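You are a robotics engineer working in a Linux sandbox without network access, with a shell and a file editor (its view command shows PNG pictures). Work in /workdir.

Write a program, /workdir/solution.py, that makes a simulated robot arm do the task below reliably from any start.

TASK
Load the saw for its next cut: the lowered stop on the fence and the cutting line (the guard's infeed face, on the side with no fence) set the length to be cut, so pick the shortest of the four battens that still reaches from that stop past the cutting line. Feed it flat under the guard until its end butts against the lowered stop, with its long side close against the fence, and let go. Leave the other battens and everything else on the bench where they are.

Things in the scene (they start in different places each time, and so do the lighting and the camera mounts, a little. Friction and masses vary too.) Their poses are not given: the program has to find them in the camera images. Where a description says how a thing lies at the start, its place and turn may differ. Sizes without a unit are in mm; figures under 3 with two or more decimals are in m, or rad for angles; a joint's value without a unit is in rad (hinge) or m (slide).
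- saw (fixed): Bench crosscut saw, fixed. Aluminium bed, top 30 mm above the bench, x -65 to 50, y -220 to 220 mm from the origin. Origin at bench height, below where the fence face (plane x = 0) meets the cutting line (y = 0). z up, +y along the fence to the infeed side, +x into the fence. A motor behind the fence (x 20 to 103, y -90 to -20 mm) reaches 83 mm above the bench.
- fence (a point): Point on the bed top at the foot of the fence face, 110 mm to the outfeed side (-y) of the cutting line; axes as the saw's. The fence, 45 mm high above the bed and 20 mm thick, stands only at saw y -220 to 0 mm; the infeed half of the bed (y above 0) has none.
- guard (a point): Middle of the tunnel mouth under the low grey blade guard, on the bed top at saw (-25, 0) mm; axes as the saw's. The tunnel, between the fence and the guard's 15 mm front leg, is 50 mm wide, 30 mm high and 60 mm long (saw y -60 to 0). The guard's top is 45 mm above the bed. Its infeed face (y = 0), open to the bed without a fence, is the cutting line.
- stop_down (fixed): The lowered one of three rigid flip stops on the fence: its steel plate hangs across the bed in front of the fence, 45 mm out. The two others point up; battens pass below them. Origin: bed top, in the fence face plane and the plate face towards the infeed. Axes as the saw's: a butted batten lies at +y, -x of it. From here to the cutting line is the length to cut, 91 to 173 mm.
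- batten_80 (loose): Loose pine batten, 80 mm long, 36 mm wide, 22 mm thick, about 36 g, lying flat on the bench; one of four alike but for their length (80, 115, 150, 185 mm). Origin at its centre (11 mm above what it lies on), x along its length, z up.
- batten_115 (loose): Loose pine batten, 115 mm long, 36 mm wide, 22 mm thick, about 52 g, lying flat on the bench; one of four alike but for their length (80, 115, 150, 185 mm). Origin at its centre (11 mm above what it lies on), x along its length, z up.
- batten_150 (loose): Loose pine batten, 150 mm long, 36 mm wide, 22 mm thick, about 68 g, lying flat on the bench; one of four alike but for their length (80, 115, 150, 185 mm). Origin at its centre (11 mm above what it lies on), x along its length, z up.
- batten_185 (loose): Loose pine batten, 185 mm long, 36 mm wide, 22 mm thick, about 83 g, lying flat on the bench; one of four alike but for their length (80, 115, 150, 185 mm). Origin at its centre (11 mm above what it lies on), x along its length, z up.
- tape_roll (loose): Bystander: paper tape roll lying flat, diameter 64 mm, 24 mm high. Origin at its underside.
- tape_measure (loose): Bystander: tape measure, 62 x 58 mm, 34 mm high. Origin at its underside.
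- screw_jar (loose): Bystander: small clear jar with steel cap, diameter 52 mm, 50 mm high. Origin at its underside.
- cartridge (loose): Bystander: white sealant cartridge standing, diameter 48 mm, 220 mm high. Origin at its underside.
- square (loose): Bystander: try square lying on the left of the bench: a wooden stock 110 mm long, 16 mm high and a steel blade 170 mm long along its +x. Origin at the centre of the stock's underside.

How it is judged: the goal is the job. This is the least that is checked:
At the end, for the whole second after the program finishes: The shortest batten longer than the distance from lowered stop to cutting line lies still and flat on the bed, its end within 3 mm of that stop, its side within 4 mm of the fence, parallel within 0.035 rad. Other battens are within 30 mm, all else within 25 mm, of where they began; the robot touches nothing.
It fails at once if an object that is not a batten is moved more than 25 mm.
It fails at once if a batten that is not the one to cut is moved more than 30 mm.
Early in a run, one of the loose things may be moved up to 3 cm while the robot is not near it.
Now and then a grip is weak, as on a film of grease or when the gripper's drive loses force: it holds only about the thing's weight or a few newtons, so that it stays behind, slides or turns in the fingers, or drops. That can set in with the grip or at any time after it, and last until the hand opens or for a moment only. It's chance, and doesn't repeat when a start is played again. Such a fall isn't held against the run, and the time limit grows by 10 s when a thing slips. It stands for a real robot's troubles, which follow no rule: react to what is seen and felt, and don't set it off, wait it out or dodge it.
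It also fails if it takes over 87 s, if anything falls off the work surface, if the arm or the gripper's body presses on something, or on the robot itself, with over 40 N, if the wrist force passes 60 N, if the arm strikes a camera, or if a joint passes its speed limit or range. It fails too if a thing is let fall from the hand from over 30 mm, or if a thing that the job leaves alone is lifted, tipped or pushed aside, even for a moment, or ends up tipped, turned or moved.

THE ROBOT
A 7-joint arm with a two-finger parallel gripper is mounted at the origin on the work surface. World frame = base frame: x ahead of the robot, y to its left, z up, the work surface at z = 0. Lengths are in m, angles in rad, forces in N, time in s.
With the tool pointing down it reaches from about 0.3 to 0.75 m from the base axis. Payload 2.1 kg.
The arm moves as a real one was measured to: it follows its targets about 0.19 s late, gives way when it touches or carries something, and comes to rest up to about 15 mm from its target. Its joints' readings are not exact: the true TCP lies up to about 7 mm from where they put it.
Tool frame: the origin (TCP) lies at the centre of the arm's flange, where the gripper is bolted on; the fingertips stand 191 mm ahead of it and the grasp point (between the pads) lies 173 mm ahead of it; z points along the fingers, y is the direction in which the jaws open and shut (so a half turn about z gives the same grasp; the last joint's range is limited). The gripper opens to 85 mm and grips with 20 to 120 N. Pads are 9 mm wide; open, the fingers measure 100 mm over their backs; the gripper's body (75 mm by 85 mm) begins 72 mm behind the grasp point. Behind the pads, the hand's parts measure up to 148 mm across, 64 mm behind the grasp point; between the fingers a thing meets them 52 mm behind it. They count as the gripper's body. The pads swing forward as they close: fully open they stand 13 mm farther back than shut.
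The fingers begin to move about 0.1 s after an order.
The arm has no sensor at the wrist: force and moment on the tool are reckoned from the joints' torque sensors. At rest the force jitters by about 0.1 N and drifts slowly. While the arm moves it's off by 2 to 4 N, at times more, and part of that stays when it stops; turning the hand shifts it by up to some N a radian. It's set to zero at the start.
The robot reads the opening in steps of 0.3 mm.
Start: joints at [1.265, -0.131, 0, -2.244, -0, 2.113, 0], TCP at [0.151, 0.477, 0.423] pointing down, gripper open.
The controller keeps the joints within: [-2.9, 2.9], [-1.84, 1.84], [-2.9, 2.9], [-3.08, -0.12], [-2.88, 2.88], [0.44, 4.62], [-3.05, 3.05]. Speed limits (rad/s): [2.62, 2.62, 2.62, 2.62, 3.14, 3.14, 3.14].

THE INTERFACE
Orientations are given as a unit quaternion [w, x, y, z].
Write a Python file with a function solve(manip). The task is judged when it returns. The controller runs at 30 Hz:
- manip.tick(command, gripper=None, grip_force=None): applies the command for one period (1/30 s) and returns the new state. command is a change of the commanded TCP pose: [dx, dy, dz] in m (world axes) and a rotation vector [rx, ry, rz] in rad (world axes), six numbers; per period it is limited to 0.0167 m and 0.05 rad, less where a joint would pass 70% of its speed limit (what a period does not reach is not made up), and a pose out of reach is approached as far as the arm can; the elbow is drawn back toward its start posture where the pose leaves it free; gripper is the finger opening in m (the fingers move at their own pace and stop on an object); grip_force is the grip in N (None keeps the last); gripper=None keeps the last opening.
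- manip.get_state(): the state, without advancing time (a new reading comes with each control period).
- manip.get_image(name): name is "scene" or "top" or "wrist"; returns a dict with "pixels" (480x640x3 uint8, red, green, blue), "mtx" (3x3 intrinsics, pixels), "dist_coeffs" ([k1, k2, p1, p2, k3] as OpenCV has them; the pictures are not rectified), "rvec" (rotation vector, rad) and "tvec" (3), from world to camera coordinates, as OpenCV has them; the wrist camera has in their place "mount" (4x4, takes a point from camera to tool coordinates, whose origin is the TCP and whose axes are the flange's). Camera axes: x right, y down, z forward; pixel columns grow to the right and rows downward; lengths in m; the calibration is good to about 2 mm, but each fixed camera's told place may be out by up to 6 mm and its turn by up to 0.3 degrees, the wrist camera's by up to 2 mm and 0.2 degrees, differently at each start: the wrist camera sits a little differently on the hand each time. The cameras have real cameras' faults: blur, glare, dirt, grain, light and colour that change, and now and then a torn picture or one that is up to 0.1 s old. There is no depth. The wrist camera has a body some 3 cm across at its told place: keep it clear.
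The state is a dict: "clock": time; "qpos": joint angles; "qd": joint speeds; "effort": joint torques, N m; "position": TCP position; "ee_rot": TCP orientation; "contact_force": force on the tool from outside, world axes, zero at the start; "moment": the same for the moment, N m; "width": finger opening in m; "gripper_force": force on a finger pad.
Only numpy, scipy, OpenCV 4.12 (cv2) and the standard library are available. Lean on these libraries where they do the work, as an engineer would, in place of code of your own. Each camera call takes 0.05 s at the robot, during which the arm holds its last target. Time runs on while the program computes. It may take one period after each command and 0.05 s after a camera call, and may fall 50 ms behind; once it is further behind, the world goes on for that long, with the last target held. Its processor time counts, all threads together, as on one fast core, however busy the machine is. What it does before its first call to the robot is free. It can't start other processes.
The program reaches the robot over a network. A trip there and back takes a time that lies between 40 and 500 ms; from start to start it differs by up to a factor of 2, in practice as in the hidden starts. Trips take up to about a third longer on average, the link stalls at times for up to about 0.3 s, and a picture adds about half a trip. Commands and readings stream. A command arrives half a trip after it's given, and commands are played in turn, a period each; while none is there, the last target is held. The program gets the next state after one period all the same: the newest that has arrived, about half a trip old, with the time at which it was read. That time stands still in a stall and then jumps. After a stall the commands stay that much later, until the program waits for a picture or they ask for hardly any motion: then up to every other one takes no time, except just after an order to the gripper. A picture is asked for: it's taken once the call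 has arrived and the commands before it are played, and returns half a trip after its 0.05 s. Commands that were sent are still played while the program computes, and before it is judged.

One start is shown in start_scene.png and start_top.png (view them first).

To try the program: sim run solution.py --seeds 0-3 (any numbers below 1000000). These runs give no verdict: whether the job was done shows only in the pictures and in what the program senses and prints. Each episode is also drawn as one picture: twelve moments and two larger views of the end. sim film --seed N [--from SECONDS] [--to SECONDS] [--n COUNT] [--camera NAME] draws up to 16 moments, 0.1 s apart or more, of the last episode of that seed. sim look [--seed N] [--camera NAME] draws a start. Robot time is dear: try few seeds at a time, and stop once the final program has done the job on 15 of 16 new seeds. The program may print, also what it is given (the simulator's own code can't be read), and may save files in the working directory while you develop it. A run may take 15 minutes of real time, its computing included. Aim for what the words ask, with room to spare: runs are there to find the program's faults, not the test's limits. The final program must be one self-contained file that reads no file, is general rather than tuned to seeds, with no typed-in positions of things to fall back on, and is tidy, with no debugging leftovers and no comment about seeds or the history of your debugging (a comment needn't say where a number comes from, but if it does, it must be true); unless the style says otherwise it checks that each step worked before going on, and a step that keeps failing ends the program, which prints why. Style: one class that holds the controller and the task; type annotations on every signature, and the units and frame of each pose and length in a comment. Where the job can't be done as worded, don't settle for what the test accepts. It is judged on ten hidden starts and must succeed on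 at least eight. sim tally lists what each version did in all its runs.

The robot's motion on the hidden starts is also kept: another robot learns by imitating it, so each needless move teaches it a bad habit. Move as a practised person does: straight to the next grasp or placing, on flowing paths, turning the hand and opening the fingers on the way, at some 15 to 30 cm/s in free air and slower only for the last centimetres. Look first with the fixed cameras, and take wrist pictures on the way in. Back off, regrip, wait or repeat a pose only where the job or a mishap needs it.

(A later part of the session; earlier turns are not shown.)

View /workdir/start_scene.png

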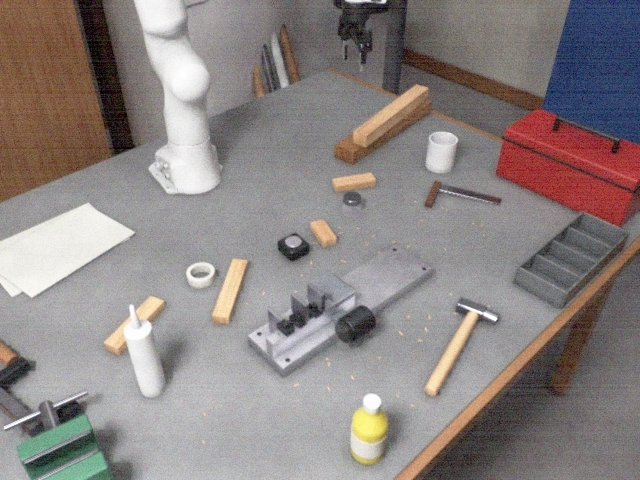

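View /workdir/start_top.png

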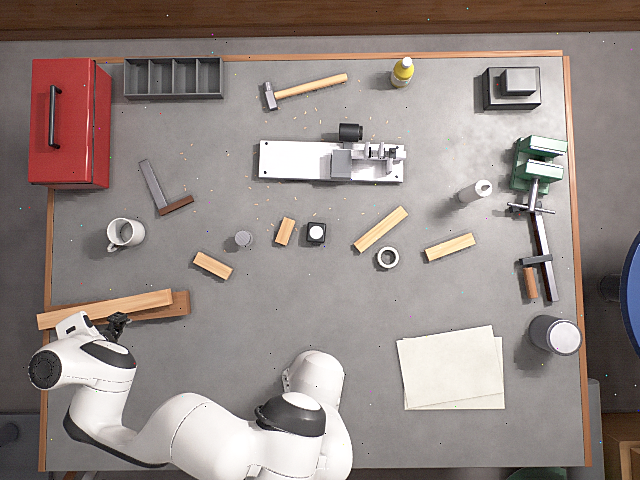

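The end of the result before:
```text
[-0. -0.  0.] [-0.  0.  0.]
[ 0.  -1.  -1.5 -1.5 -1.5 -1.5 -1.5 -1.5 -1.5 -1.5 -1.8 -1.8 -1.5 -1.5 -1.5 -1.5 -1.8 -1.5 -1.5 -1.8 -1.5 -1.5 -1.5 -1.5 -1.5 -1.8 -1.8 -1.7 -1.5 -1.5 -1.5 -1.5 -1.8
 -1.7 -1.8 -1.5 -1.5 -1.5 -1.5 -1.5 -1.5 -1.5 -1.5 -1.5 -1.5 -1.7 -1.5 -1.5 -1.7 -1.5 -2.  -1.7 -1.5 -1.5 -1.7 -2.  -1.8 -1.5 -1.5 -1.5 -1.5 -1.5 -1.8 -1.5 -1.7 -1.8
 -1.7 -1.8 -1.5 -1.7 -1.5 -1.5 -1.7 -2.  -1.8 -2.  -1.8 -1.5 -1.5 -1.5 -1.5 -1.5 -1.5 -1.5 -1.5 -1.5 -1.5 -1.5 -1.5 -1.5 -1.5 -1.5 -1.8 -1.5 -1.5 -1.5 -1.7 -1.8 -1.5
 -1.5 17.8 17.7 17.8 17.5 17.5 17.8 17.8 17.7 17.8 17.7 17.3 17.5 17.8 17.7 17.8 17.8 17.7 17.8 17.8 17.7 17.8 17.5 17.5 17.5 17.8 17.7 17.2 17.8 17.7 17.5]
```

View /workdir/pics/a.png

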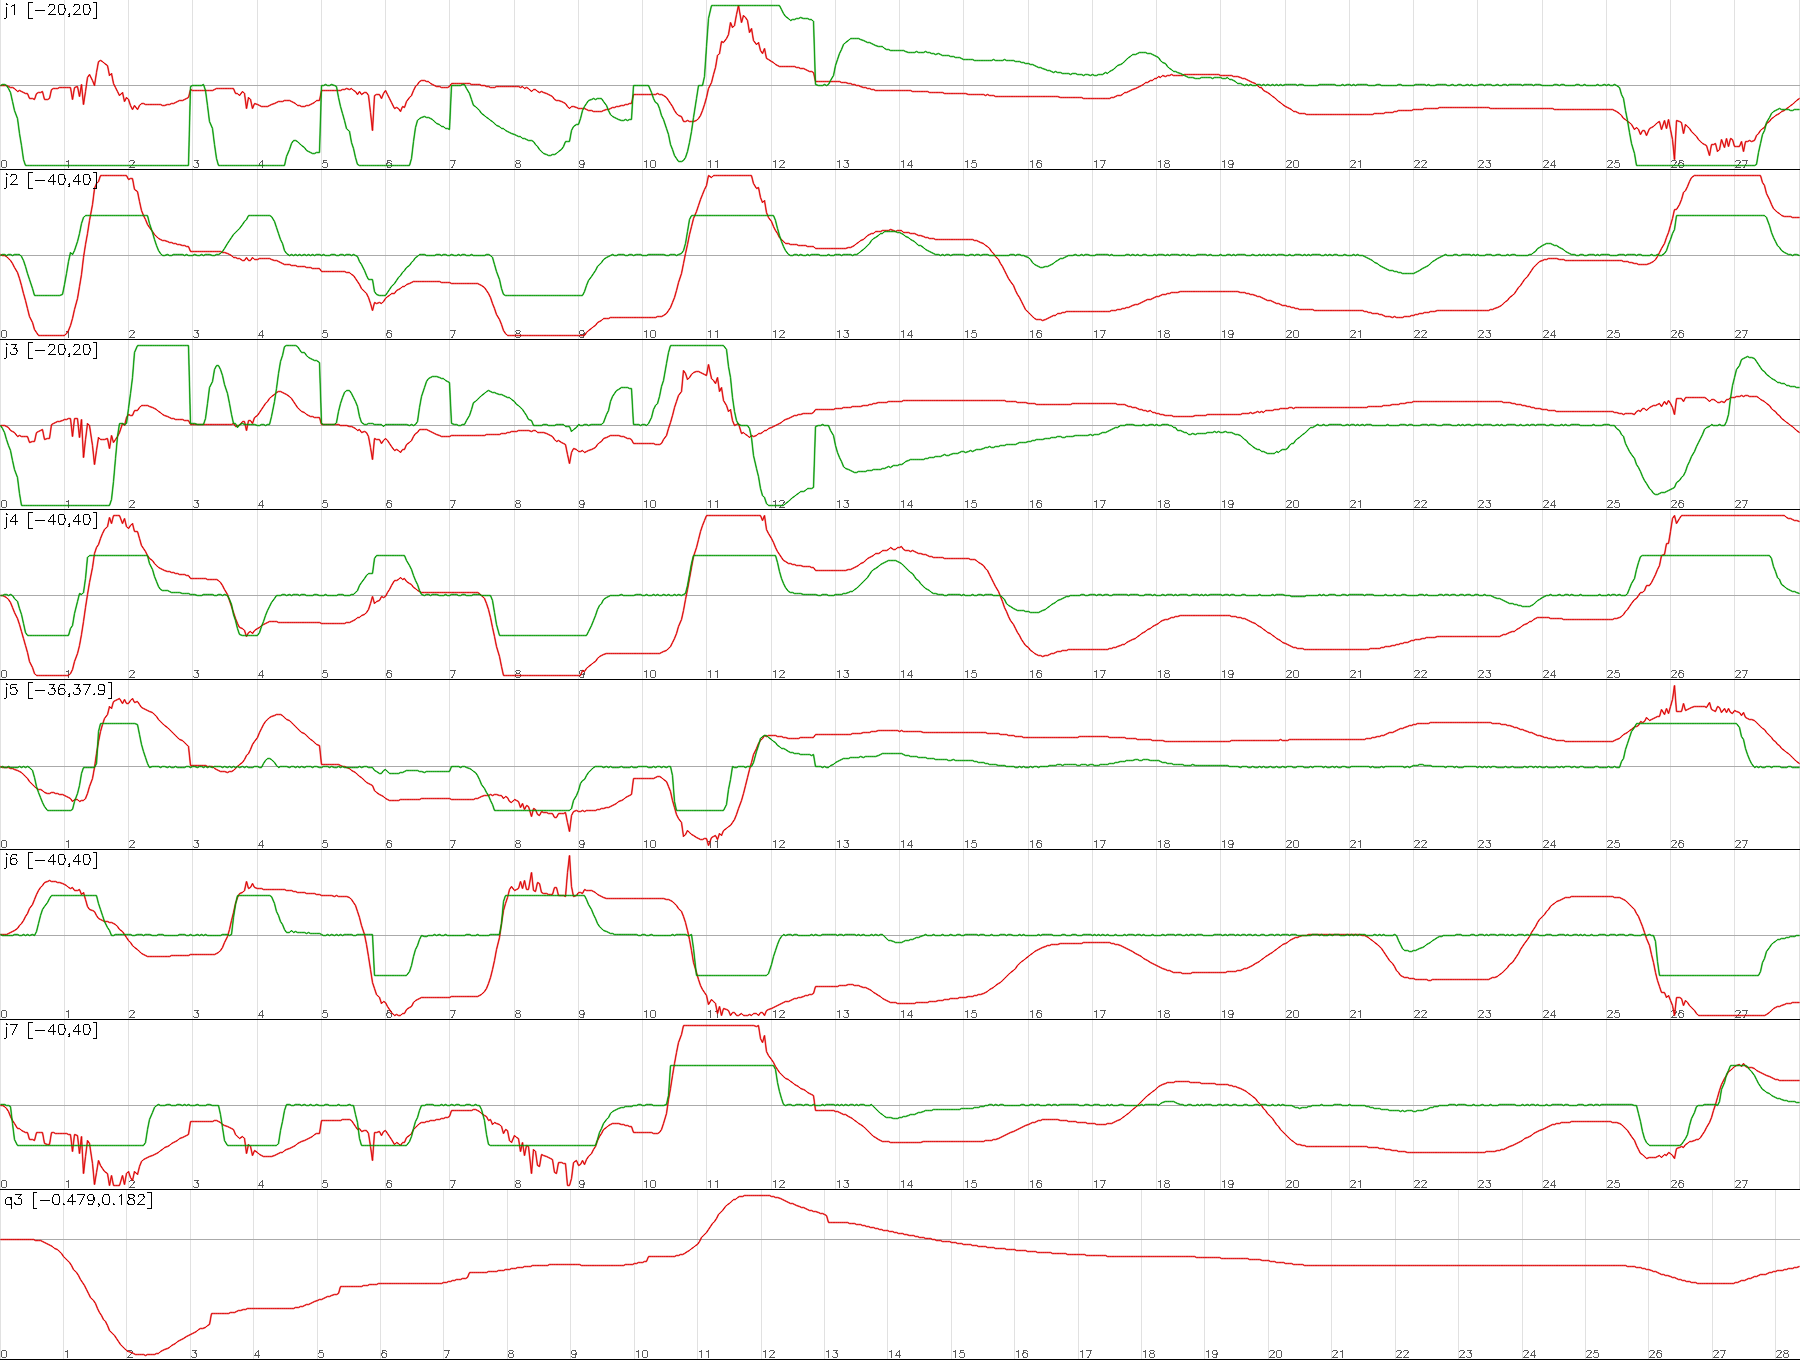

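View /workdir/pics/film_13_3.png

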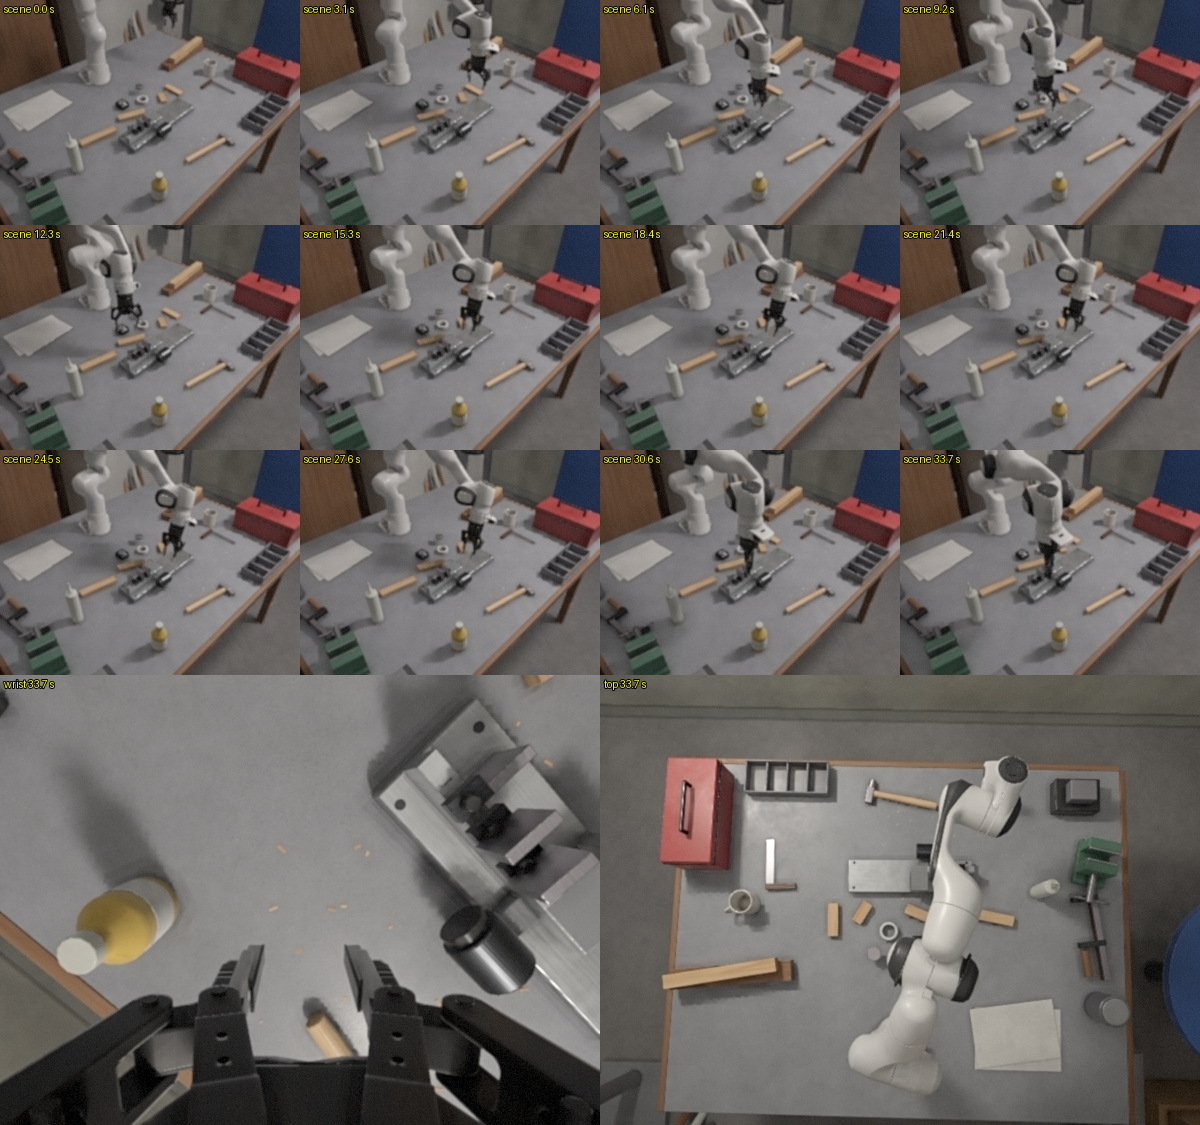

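```bash
cd /workdir; cat > dev/a2.py <<'E'
from k import *
from scipy.optimize import least_squares
from scipy.ndimage import gaussian_filter1d as gf
l,ims=pickle.load(open('data/ex1.pkl','rb'))
q0=np.array([1.265,-.131,0,-2.244,0,2.113,0])
Q=np.array([x[2]['qpos'] for x in l]);QD=np.array([x[2]['qd'] for x in l]);t=np.array([x[2]['clock'] for x in l])
Js=np.array([fk(q)[1] for q in Q])
off=t-np.arange(len(t))/30
seg=np.cumsum(np.r_[0,np.diff(off)>.3]);ts=np.zeros(len(t))
for g in np.unique(seg): ts[seg==g]=np.median(off[seg==g])
ts+=np.arange(len(t))/30
ok=np.ones(len(t),bool)
for i in np.nonzero(np.diff(seg))[0]: ok[i-2:i+7]=False
QDD=gf(QD,1.2,axis=0,order=1)*30
def ik(k):
    q=Q[0].copy();o=[]
    for p,r,s in l:
        for it in range(3):
            T,J=fk(q);Ji=np.linalg.pinv(J)
            q=q+Ji@np.r_[p-T[:3,3],(R.from_quat(r,scalar_first=True)*R.from_matrix(T[:3,:3]).inv()).as_rotvec()]+(it==0)*k*(np.eye(7)-Ji@J)@(q0-q)
        o.append(q)
    return np.array(o)
def res(p,QC,full=False):
    Kq=np.array([40,30,50,25,35,25,10]);Dq=p[2:9]
    Kx=np.repeat(p[:2],3);Dx=np.repeat(p[9:11],3);f=p[11:18];b=p[18:25];M=p[25:32];dl=p[32];m=p[33]
    E=np.array([np.interp(t,ts+dl,QC[:,j]) for j in range(7)]).T-Q
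    mv=lambda A,v:np.einsum('nij,nj->ni',A,v)
    tau=Kq*E-Dq*QD+mv(Js.transpose(0,2,1),Kx*mv(Js,E)-Dx*mv(Js,QD)-np.repeat([m,0],3)*mv(Js,QDD))-M*QDD-b
    if full: return tau
    return (tau-np.where(abs(QD)>.006,f*np.sign(QD),np.clip(tau,-f,f)))[ok].ravel()
p0=np.r_[400,15,4,6,5,5,3,2,1,37,2,np.ones(7)*.5,np.zeros(7),np.ones(7)*.3,.13,2]
best=None
for k in (.01,.015,.02,.025,.03,.04,.05):
    QC=ik(k);r=least_squares(res,p0,args=(QC,),x_scale='jac',loss='soft_l1',f_scale=.1);print(k,r.cost,np.std(QC[:-11,2]-Q[11:,2]))
    if best is None or r.cost<best[0].cost:best=r,QC
r,QC=best;print(r.x)
tau=res(r.x,QC,True)
plot([(f'j{j+1}',np.c_[np.clip(tau[:,j],-2,2),np.clip(QD[:,j]*100,-1,1)*r.x[11+j]]) for j in range(7)]+[('F',[x[2]['contact_force'] for x in l])])
E
python3 dev/a2.py
```

View /workdir/pics/a.png

```text
0.01 885.6737894605986 0.17578005029506114
0.015 935.2804412510081 0.19268700624195445
0.02 978.2112354294838 0.20702871286469912
0.025 980.0086164290395 0.21863267912654916
0.03 1010.8223507706745 0.22805209154817035
0.04 1057.9625871040503 0.24221592926103763
0.05 1123.495843026862 0.25213411787436074
[-40.1513  -0.1167  23.6535   5.6023 -26.4934   6.2673   0.1485   1.0244   0.4094 -27.0471  -0.5336   1.5702   0.6249   2.8014   0.5555   4.2976   0.8432   0.4473
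  12.1891  -0.0127 -16.1345  -0.0892   2.756   -0.1692  -0.546    0.0064  -0.0801   0.6532   0.3435  -0.2997   0.3553   0.2437   0.2628  -1.3716]
```

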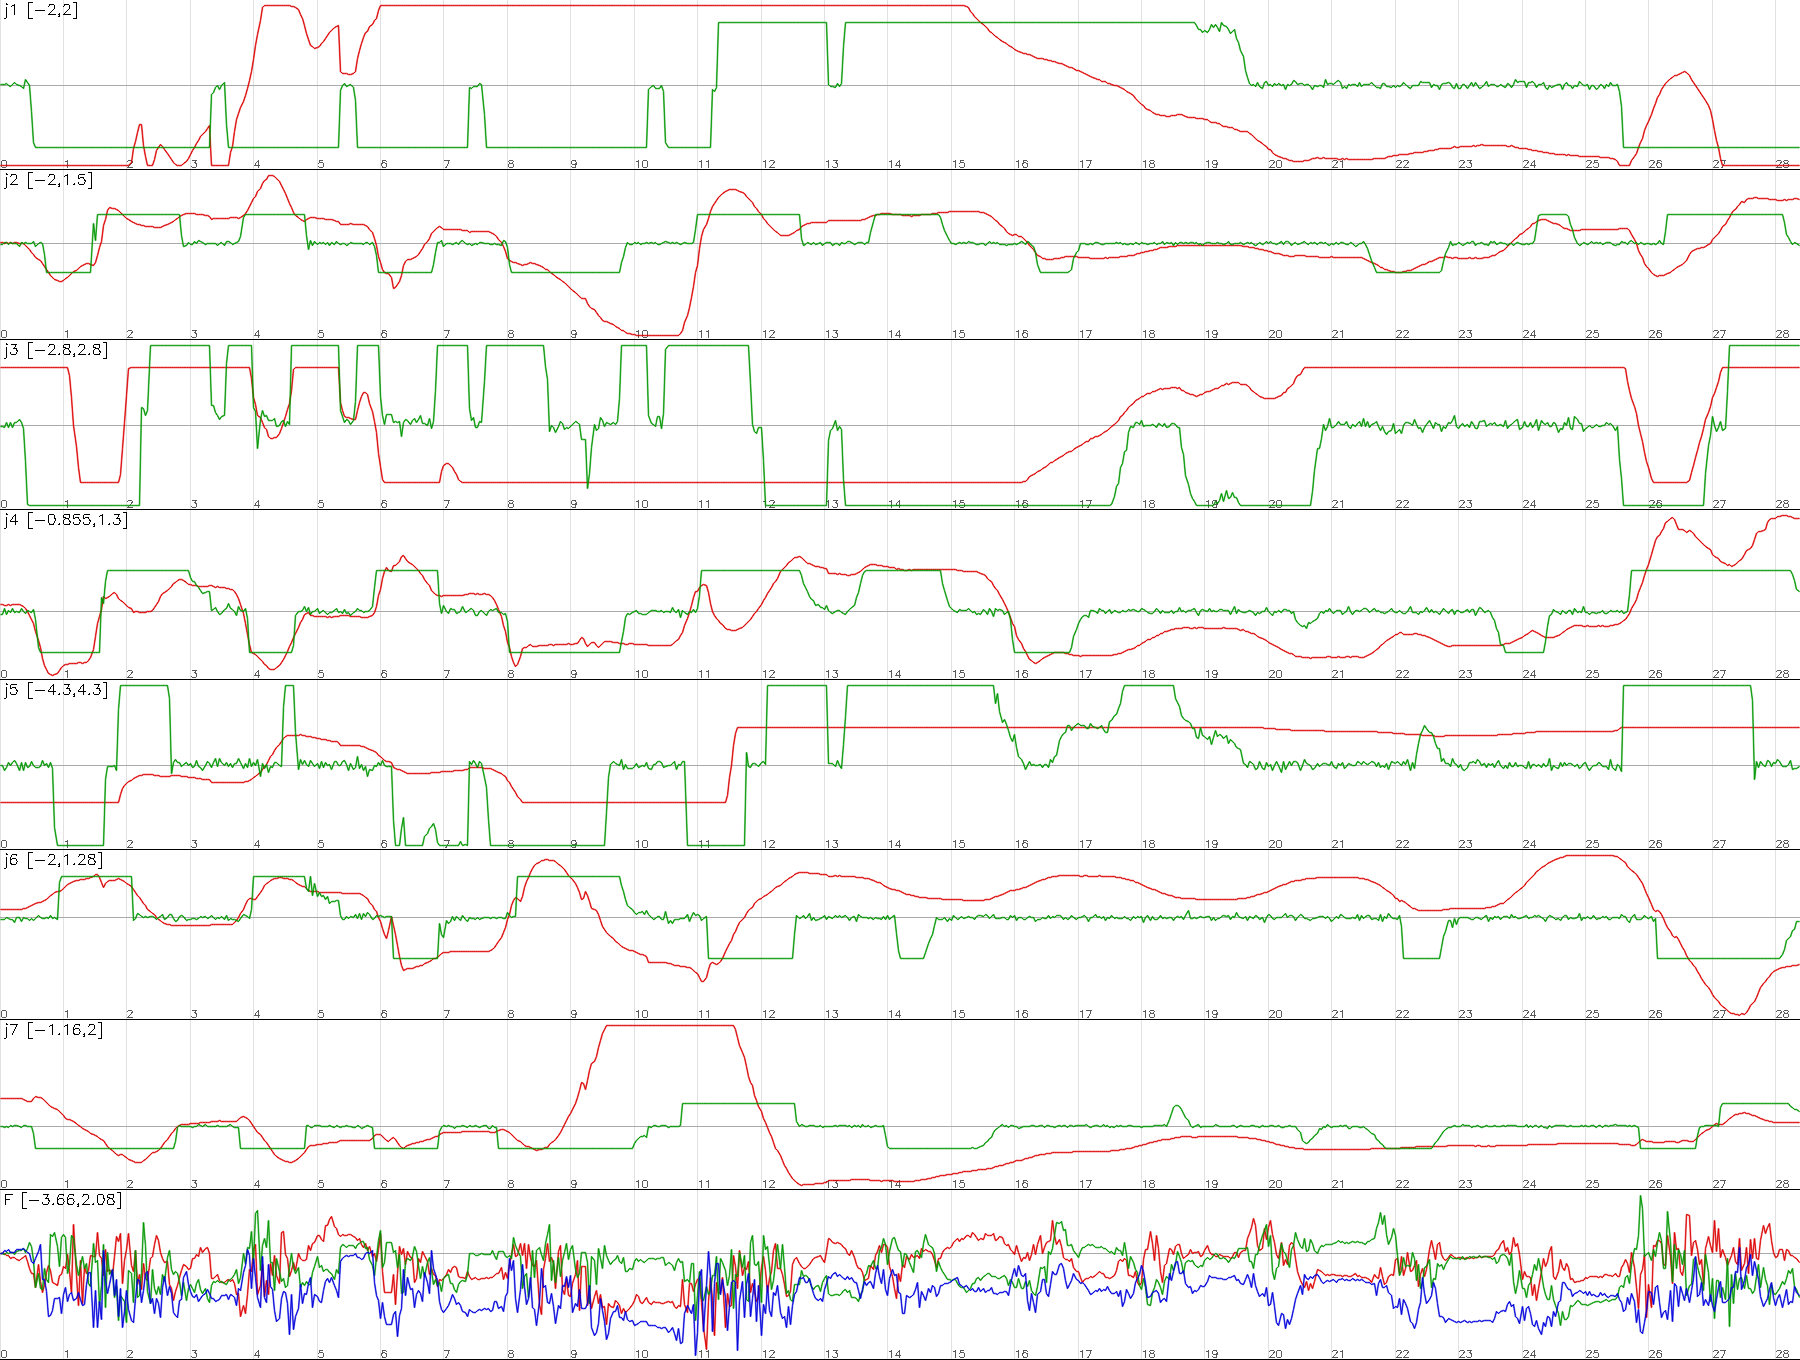

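```bash
cd /workdir; python3 - <<'E'
s=open('dev/a2.py').read()
s=s.replace("(it==0)*k*(np.eye(7)-Ji@J)@(q0-q)","(it==0)*(np.eye(7)-Ji@J)@(k*(q0-q))")
a=s.index("best=None");b=s.index("tau=res(r.x")
s=s[:a]+'''
def r2(k):
    QC=ik(k);return (np.array([np.interp(t,ts+.35,QC[:,j]) for j in range(7)]).T-Q)[ok][:,[0,2]].ravel()
k=least_squares(r2,np.eye(7)[2]*.04,diff_step=None,max_nfev=8);print(k.x,np.std(k.fun))
QC=ik(k.x);r=least_squares(res,p0,args=(QC,),x_scale='jac',loss='soft_l1',f_scale=.1);print(r.cost,r.x)
for kk in(.03,.04,.045,.05,.06):
  QC2=ik(np.eye(7)[2]*kk);r3=least_squares(res,p0,args=(QC2,),x_scale='jac',loss='soft_l1',f_scale=.1);print(kk,r3.cost)
  if r3.cost<r.cost:r=r3;QC=QC2
print(r.x)
'''+s[b:]
open('dev/a2.py','w').write(s)
E
python3 dev/a2.py
```

View /workdir/pics/a.png

```text
[-0.     -0.026   0.023  -0.1179  0.0344  0.0874  0.001 ] 0.00641106034008617
34.8060089194966 [65.1082  2.371   3.4095  5.5286  4.122   4.0324  3.8947  2.0621  0.9858  3.1872  0.2037  0.141   0.5903  0.0927  0.5188  0.5946  0.6712  0.2175 -0.0361 -0.3989 -0.051
 -0.168   0.0737 -0.181   0.0207  0.1791  0.2653  0.0462  0.0357 -0.0263  0.0157 -0.0009  0.2892  0.4651]
0.03 242.98707670964706
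0.04 186.83068873760928
0.045 188.2247916978127
0.05 197.63226040638594
0.06 222.07052738151742
[65.1082  2.371   3.4095  5.5286  4.122   4.0324  3.8947  2.0621  0.9858  3.1872  0.2037  0.141   0.5903  0.0927  0.5188  0.5946  0.6712  0.2175 -0.0361 -0.3989 -0.051
 -0.168   0.0737 -0.181   0.0207  0.1791  0.2653  0.0462  0.0357 -0.0263  0.0157 -0.0009  0.2892  0.4651]
```

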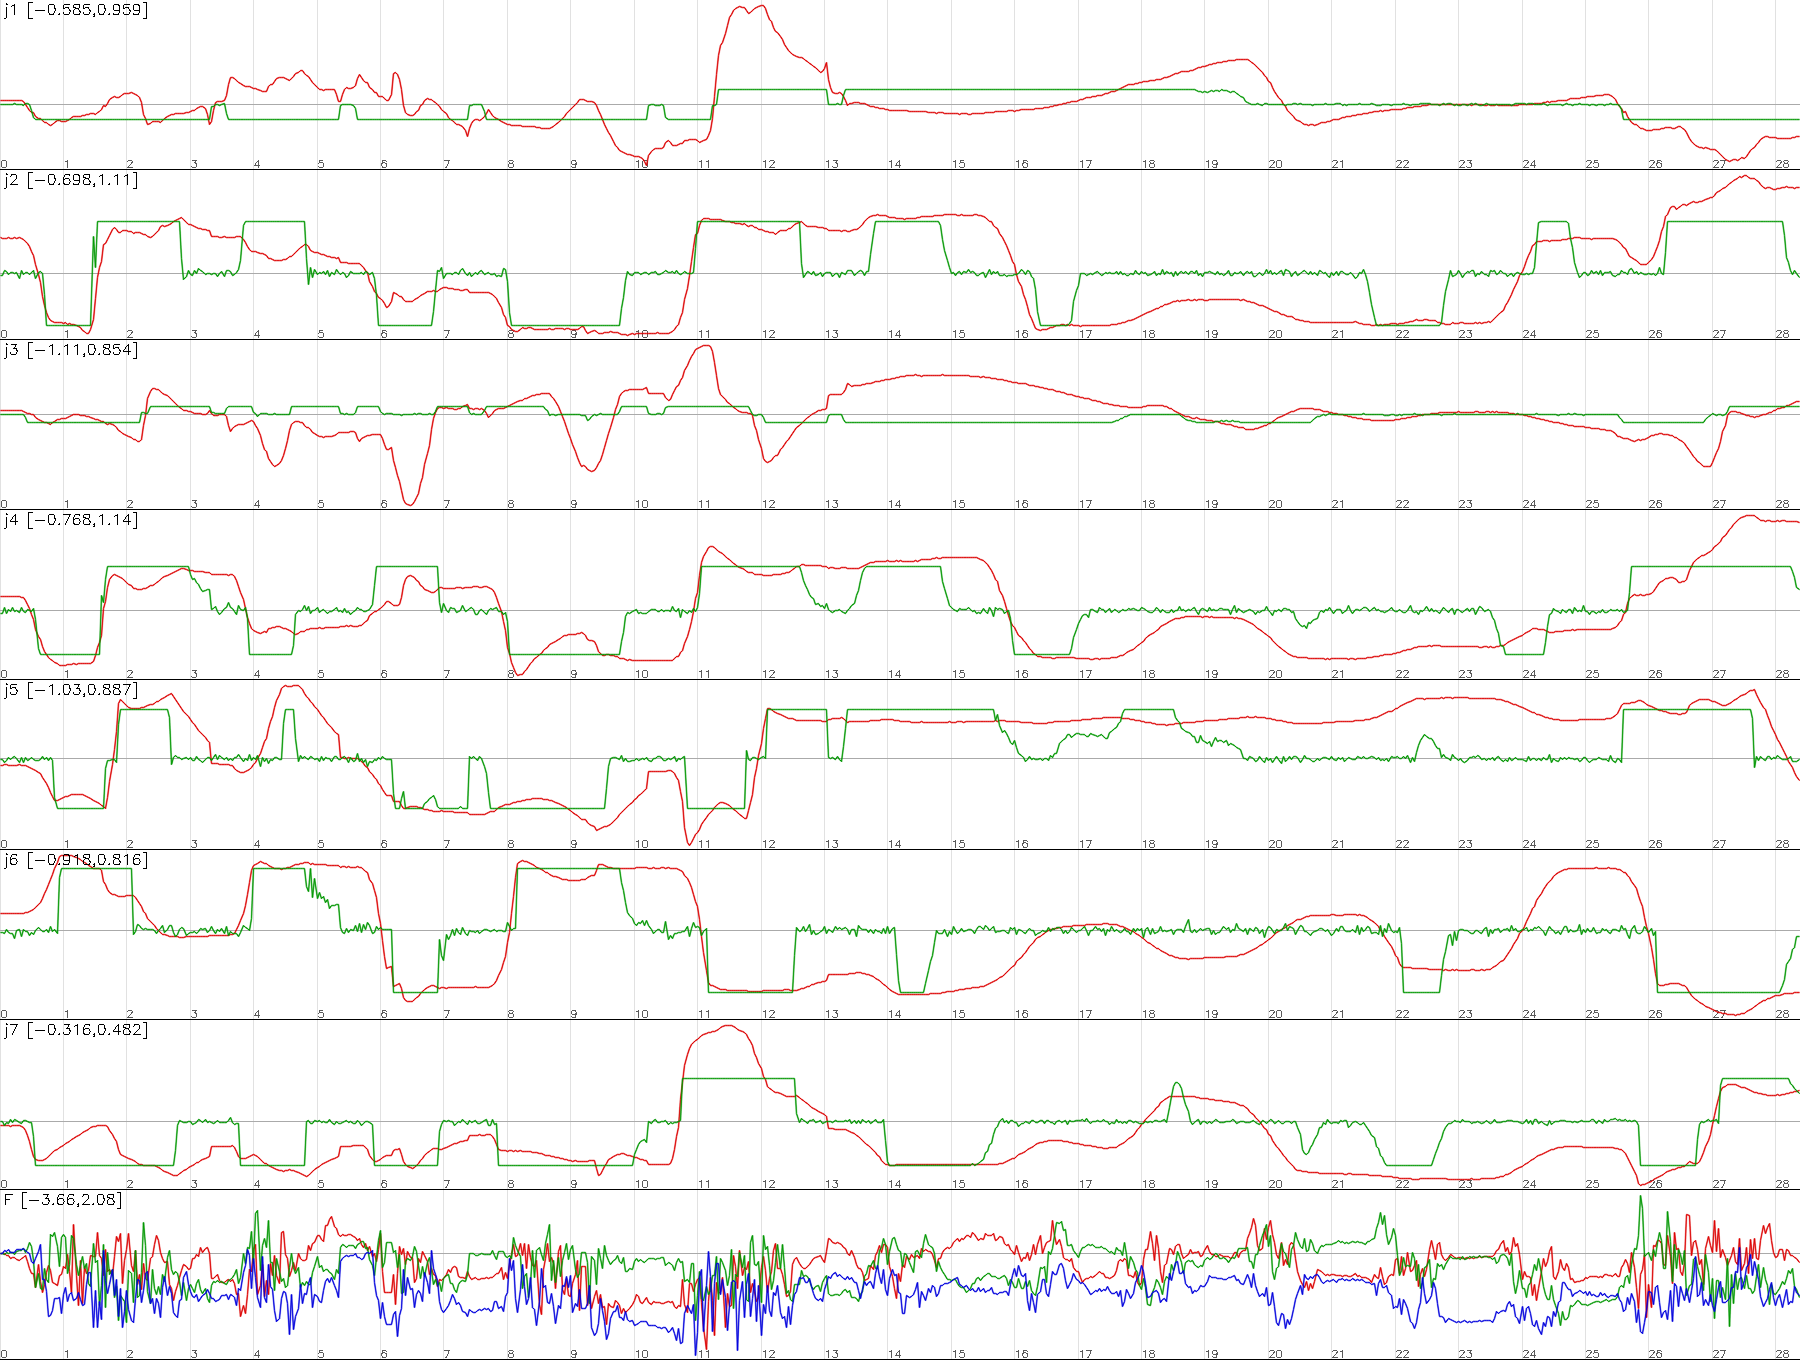

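```bash
cd /workdir; which gcc cc g++ clang; python3 - <<'E'
s=open('dev/a2.py').read()
a=s.index("def r2")
s=s[:a]+'''
def r2(k):
    QC=ik(k);return (np.array([np.interp(t,ts+.35,QC[:,j]) for j in range(7)]).T-Q)[ok][:,[0,2]].ravel()
for w in ([0,1,1,1,1,1,0],[0,0,1,0,1,0,0],[0,0,1,0,0,0,0],[0,1,1,1,0,0,0]):
    w=np.array(w)
    k=least_squares(lambda k:r2(k*w),[.025],max_nfev=6);print(w,k.x,np.std(k.fun))
    QC=ik(k.x*w);r=least_squares(res,p0,args=(QC,),x_scale='jac',loss='soft_l1',f_scale=.1);print(r.cost,r.x)
# null velocity against q3
for i in range(20,len(Q),14):
    n=np.linalg.svd(Js[i])[2][-1];n*=np.sign(n[2]);print(i,Q[i],n,round(n@QD[i],4),round(-(n@QD[i])/(n[2]*Q[i,2]),3),round(-(n@QD[i])/(n[1:6]@(Q[i]-q0)[1:6]),3))
'''
open('dev/a3.py','w').write(s)
E
python3 dev/a3.py
```

```text
[0 1 1 1 1 1 0] [0.0215] 0.011291449349297576
33.521390963284375 [137.2523   5.3669   3.8526   5.685    3.7536   4.1735   3.0729   1.7208   0.9194   5.3114   0.4318   0.3573   0.6837   0.2371   0.5616   0.7134   0.6808   0.2845
   0.2767  -0.4649  -0.2842  -0.1924   0.0814  -0.1801   0.046    0.3477   0.2372  -0.2901  -0.0076  -0.0363   0.0006  -0.0108   0.2971   0.9369]
[0 0 1 0 1 0 0] [0.0214] 0.01845879660906734
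47.1847230276575 [126.4873   3.3069   3.0838   6.2584   1.7095   4.443    4.4385   2.4335   1.0896  11.3573   0.3472   0.4159   0.6604   0.5834   0.5691   0.711    0.6645   0.2543
   0.5538  -0.4613  -0.6533  -0.1795   0.2165  -0.1773   0.0039  -0.1352   0.386   -0.204    0.0542   0.0068   0.0549   0.0179   0.2735   1.1493]
[0 0 1 0 0 0 0] [0.0263] 0.07134577006560476
256.3968085864647 [46.178   5.1864 11.8366  6.6775 -8.4857  5.3551  3.4377  3.0592  1.6623  0.51    0.4953 -1.7896  0.613   1.5595  0.4949  0.4511  0.7927  0.2579 -1.9433 -0.3613  3.2222
 -0.154  -0.5078 -0.2137  0.1486  1.0578  0.5259  0.4378  0.3564  0.413   0.1632  0.0767  0.2408 -0.3714]
[0 1 1 1 0 0 0] [0.0249] 0.06640233541090841
283.7791736031082 [208.082    2.988   -0.7942   7.0091  -9.1714   5.0941   3.0556   2.678    1.469   23.6527   0.2782   0.1231   0.7682   1.6447   0.6638   0.4591   0.7075   0.2322
  -2.0551  -0.5304   2.9774  -0.1607  -0.4436  -0.2214   0.1351   0.1973   0.6196   0.3158   0.1869   0.3678   0.1226   0.0579   0.2521   1.551 ]
20 [ 1.2602 -0.1318 -0.0103 -2.2445 -0.      2.1128 -0.0118] [-0.7108  0.001   0.6907 -0.      0.1059  0.     -0.0807] -0.0029 -0.406 -0.406
34 [ 1.1783 -0.1769 -0.1103 -2.3221 -0.0174  2.1239 -0.223 ] [-0.7065  0.0137  0.6845 -0.0005  0.1416  0.002  -0.1098] 0.0353 0.468 0.45
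48 [ 0.9948 -0.2124 -0.3139 -2.3969 -0.0711  2.1809 -0.6634] [-0.6968  0.047   0.6775 -0.0026  0.1825  0.0102 -0.1408] 0.141 0.663 0.617
62 [ 0.799  -0.0759 -0.4692 -2.2977 -0.0413  2.2315 -1.1413] [-0.7076  0.0271  0.6998 -0.0006  0.0754  0.0023 -0.056 ] 0.2745 0.836 0.833
76 [ 0.6438  0.1124 -0.4665 -2.128   0.0492  2.2316 -1.4024] [-0.6921 -0.0393  0.7075 -0.0011 -0.1121  0.0039  0.0794] 0.2251 0.682 0.653
90 [ 0.5632  0.1441 -0.3943 -2.0947  0.0548  2.2316 -1.4245] [-0.6862 -0.0413  0.7062 -0.0015 -0.1386  0.0054  0.0971] 0.1957 0.703 0.659
104 [ 0.4769  0.1441 -0.3073 -2.0913  0.0548  2.2316 -1.4245] [-0.6874 -0.0316  0.7068 -0.0014 -0.1346  0.0052  0.0942] 0.0008 0.004 0.004
118 [ 0.4405  0.1466 -0.2875 -2.0914  0.0548  2.2316 -1.4369] [-0.6872 -0.03    0.7066 -0.0014 -0.136   0.0053  0.0952] 0.1352 0.665 0.619
132 [ 0.2991  0.1861 -0.2866 -2.1369  0.0548  2.3056 -1.5799] [-0.6811 -0.0375  0.6971 -0.0019 -0.1808  0.0066  0.1263] 0.183 0.916 0.83
146 [ 0.2075  0.2208 -0.2685 -2.1481  0.058   2.3466 -1.6576] [-0.674  -0.0411  0.6878 -0.0024 -0.2185  0.0082  0.1521] 0.126 0.682 0.599
160 [ 0.1718  0.2208 -0.2268 -2.1481  0.058   2.3491 -1.6576] [-0.6748 -0.0346  0.6882 -0.0024 -0.2169  0.0081  0.151 ] 0.1107 0.709 0.618
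174 [ 0.1348  0.2208 -0.1906 -2.1481  0.058   2.3505 -1.6576] [-0.6753 -0.029   0.6885 -0.0024 -0.2157  0.0081  0.1501] 0.0694 0.528 0.455
188 [ 0.0617  0.2014 -0.1849 -2.1279  0.057   2.3356 -1.7134] [-0.6786 -0.0258  0.6944 -0.0021 -0.1956  0.0073  0.1357] 0.1454 1.132 0.991
202 [-0.0207  0.1674 -0.185  -2.0777  0.0513  2.2582 -1.7887] [-0.6838 -0.0216  0.7047 -0.0015 -0.1546  0.0054  0.1071] 0.0635 0.487 0.44
216 [-0.044   0.1657 -0.1691 -2.0704  0.047   2.2498 -1.7975] [-0.684  -0.0195  0.7055 -0.0014 -0.1517  0.0049  0.1051] 0.0771 0.646 0.585
230 [-0.076   0.1657 -0.1366 -2.0704  0.0415  2.2498 -1.7975] [-0.6842 -0.0158  0.7056 -0.0012 -0.151   0.0043  0.1046] 0.0161 0.167 0.151
244 [-0.0932  0.1621 -0.12   -2.0766  0.0164  2.2498 -1.837 ] [-0.6852 -0.0134  0.7057 -0.0005 -0.1475  0.0017  0.1024] 0.0517 0.61 0.569
258 [-0.1219  0.0747 -0.1074 -2.249  -0.0839  2.3984 -2.0925] [-0.702  -0.0054  0.7058  0.0012 -0.078  -0.0041  0.0551] 0.0323 0.426 0.452
272 [-0.16   -0.0564 -0.1072 -2.5029 -0.1956  2.641  -2.4469] [-0.701   0.0036  0.7066 -0.0028  0.0781  0.0075 -0.0559] 0.0868 1.146 1.008
286 [-0.1842 -0.1286 -0.1083 -2.6311 -0.2335  2.7585 -2.6467] [-0.6694  0.0069  0.6962 -0.0089  0.2098  0.0201 -0.1505] 0.0382 0.507 0.354
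300 [-0.1966 -0.1373 -0.1013 -2.6426 -0.234   2.7682 -2.6754] [-0.6637  0.0066  0.6936 -0.0096  0.2267  0.0214 -0.1626] 0.061 0.869 0.578
314 [-0.2239 -0.1373 -0.0735 -2.643  -0.234   2.7691 -2.6785] [-0.6636  0.0041  0.6936 -0.0096  0.2268  0.0213 -0.1626] 0.0016 0.032 0.019
328 [-0.247  -0.1373 -0.0335 -2.643  -0.2453  2.7692 -2.6254] [-0.664   0.0003  0.6937 -0.01    0.2259  0.0223 -0.162 ] 0.0827 3.554 1.377
342 [-0.2642 -0.0678  0.12   -2.5783 -0.4339  2.7144 -2.0547] [-0.6971 -0.0077  0.7064 -0.0076  0.0985  0.0196 -0.0701] 0.0037 -0.044 -0.066
356 [-0.1248  0.1262  0.182  -2.3461 -0.5063  2.491  -1.4147] [-0.697   0.0188  0.6977  0.0115 -0.1313 -0.0404  0.09  ] -0.1333 1.049 0.733
370 [ 0.0039  0.2855  0.1623 -2.1534 -0.4924  2.3542 -1.0974] [-0.6623  0.0351  0.6804  0.0211 -0.2504 -0.0818  0.1653] -0.143 1.295 0.62
384 [ 0.0516  0.3053  0.1167 -2.1283 -0.4719  2.3458 -1.0779] [-0.6576  0.0277  0.6777  0.0215 -0.2645 -0.0826  0.1742] -0.1201 1.519 0.603
398 [ 0.1005  0.3053  0.0684 -2.1275 -0.4555  2.3458 -1.0779] [-0.6581  0.0179  0.6776  0.0209 -0.2646 -0.0796  0.1749] -0.0004 0.008 0.002
412 [ 0.12    0.3053  0.0485 -2.125  -0.448   2.3458 -1.0779] [-0.6581  0.0139  0.6776  0.0206 -0.265  -0.0783  0.1753] -0.0828 2.521 0.584
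426 [ 0.1436  0.3226  0.0223 -2.0973 -0.4358  2.3452 -1.0831] [-0.6526  0.009   0.675   0.0212 -0.2792 -0.0796  0.1836] -0.075 4.971 0.598
440 [ 0.1633  0.3446  0.0004 -2.0654 -0.4226  2.3387 -1.0962] [-0.6456  0.0046  0.6719  0.0217 -0.2956 -0.0814  0.1931] -0.0649 272.203 0.575
454 [ 0.1815  0.348  -0.0184 -2.0612 -0.4138  2.3385 -1.1023] [-0.6445  0.0004  0.671   0.0216 -0.2987 -0.0804  0.1952] -0.0556 -4.511 0.572
468 [ 0.1968  0.348  -0.034  -2.0612 -0.407   2.3385 -1.1066] [-0.6445 -0.0031  0.6708  0.0213 -0.2993 -0.0791  0.1959] -0.0451 -1.973 0.539
482 [ 0.2113  0.348  -0.0467 -2.063  -0.4043  2.3385 -1.107 ] [-0.6446 -0.0059  0.6705  0.0212 -0.2995 -0.0787  0.1962] -0.037 -1.18 0.506
496 [ 0.2241  0.3445 -0.0568 -2.0814 -0.4042  2.3385 -1.107 ] [-0.6468 -0.0081  0.6699  0.021  -0.2966 -0.0783  0.1955] -0.0272 -0.714 0.426
510 [ 0.2319  0.3359 -0.0641 -2.0913 -0.4029  2.3385 -1.107 ] [-0.6495 -0.0095  0.6714  0.0206 -0.2902 -0.0766  0.1919] -0.02 -0.464 0.361
524 [ 0.2381  0.3359 -0.0703 -2.0917 -0.4006  2.3385 -1.107 ] [-0.6495 -0.0108  0.6713  0.0205 -0.2904 -0.0762  0.1922] -0.0174 -0.368 0.347
538 [ 0.248   0.3359 -0.0726 -2.0917 -0.3963  2.3385 -1.107 ] [-0.6494 -0.0113  0.6711  0.0203 -0.2908 -0.0754  0.1926] -0.0267 -0.549 0.565
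552 [ 0.2653  0.3359 -0.0726 -2.0917 -0.3892  2.3385 -1.107 ] [-0.6494 -0.0114  0.6709  0.02   -0.2913 -0.0742  0.1932] -0.0263 -0.541 0.576
566 [ 0.2748  0.3359 -0.0744 -2.0917 -0.3856  2.3385 -1.1048] [-0.6494 -0.0118  0.6707  0.0199 -0.2916 -0.0735  0.1935] -0.0148 -0.297 0.342
580 [ 0.279   0.3359 -0.0791 -2.0917 -0.3839  2.3385 -1.1048] [-0.6493 -0.0128  0.6707  0.0198 -0.2918 -0.0732  0.1937] -0.0126 -0.237 0.318
594 [ 0.2812  0.3359 -0.0849 -2.0917 -0.3833  2.3385 -1.1048] [-0.6493 -0.0141  0.6706  0.0198 -0.2919 -0.0731  0.1938] -0.0151 -0.265 0.432
608 [ 0.2812  0.3359 -0.0994 -2.0917 -0.3833  2.3385 -1.1048] [-0.6491 -0.0172  0.6705  0.0198 -0.2921 -0.0732  0.194 ] -0.0224 -0.337 0.942
622 [ 0.2812  0.3359 -0.1093 -2.0927 -0.3833  2.3385 -1.1064] [-0.6491 -0.0193  0.6704  0.0198 -0.2923 -0.0733  0.1941] -0.0044 -0.061 0.274
636 [ 0.2812  0.3359 -0.1097 -2.0928 -0.3833  2.3385 -1.1067] [-0.6491 -0.0194  0.6704  0.0198 -0.2923 -0.0733  0.1941] 0.0004 0.005 -0.022
650 [ 0.2812  0.3353 -0.1097 -2.0928 -0.3833  2.3385 -1.1071] [-0.6492 -0.0194  0.6705  0.0198 -0.2919 -0.0732  0.1939] -0.0004 -0.006 0.027
664 [ 0.2812  0.3221 -0.1099 -2.0928 -0.3833  2.3382 -1.1118] [-0.6521 -0.0188  0.6741  0.0191 -0.282  -0.0707  0.1873] -0.0012 -0.017 0.099
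678 [ 0.2812  0.3028 -0.1099 -2.0928 -0.3823  2.3226 -1.1183] [-0.657  -0.0179  0.6802  0.0179 -0.264  -0.0669  0.1757] -0.0008 -0.011 0.119
692 [ 0.2812  0.2998 -0.1099 -2.0928 -0.3819  2.3199 -1.1193] [-0.6578 -0.0177  0.6811  0.0177 -0.2612 -0.0663  0.1739] 0.0003 0.005 -0.056
706 [ 0.2812  0.2998 -0.1099 -2.0929 -0.3819  2.3199 -1.1193] [-0.6578 -0.0177  0.6811  0.0177 -0.2612 -0.0663  0.1739] -0.0001 -0.001 0.013
720 [ 0.2812  0.2998 -0.1099 -2.0992 -0.3819  2.3199 -1.1193] [-0.6582 -0.0178  0.6806  0.0177 -0.2611 -0.0663  0.1742] -0.0011 -0.015 0.187
734 [ 0.2812  0.3045 -0.1099 -2.108  -0.3819  2.3199 -1.1193] [-0.6579 -0.018   0.6788  0.018  -0.2644 -0.0673  0.1769] -0.0004 -0.006 0.061
748 [ 0.2812  0.3111 -0.1099 -2.108  -0.3819  2.3199 -1.1193] [-0.6565 -0.0183  0.6772  0.0183 -0.2694 -0.0686  0.1802] 0.0001 0.002 -0.014
762 [ 0.2812  0.3111 -0.1099 -2.108  -0.3819  2.3199 -1.1193] [-0.6565 -0.0183  0.6772  0.0183 -0.2694 -0.0686  0.1802] -0.0002 -0.002 0.018
776 [ 0.2645  0.3111 -0.1193 -2.1014 -0.3635  2.3199 -1.1198] [-0.6559 -0.0204  0.6771  0.0176 -0.271  -0.0655  0.1815] 0.0061 0.076 2.611
790 [ 0.1585  0.3121 -0.1558 -2.0042 -0.2483  2.2902 -1.1738] [-0.6488 -0.0287  0.6833  0.0124 -0.2753 -0.045   0.1826] 0.0409 0.384 0.733
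804 [-0.003   0.393  -0.1828 -1.7272 -0.0794  2.1243 -1.2133] [-0.6106 -0.0423  0.6968  0.0046 -0.3175 -0.017   0.1967] 0.0926 0.727 0.759
818 [-0.1558  0.5791 -0.1841 -1.3182  0.05    1.9017 -1.2064] [-0.5159 -0.0534  0.7145 -0.0036 -0.4181  0.0129  0.2131] 0.0565 0.43 0.288
832 [-0.2438  0.7462 -0.1505 -1.001   0.0823  1.7522 -1.1603] [-0.4168 -0.0448  0.7268 -0.0068 -0.5046  0.0214  0.202 ] 0.0881 0.805 0.427
846 [-0.2632  0.7742 -0.1232 -0.9529  0.0823  1.7377 -1.1489] [-0.4002 -0.0366  0.7278 -0.007  -0.5188  0.0211  0.1981] 0.0503 0.561 0.276
which: no gcc in (/usr/local/sbin:/usr/local/bin:/usr/sbin:/usr/bin:/sbin:/bin)
which: no cc in (/usr/local/sbin:/usr/local/bin:/usr/sbin:/usr/bin:/sbin:/bin)
which: no g++ in (/usr/local/sbin:/usr/local/bin:/usr/sbin:/usr/bin:/sbin:/bin)
which: no clang in (/usr/local/sbin:/usr/local/bin:/usr/sbin:/usr/bin:/sbin:/bin)
```

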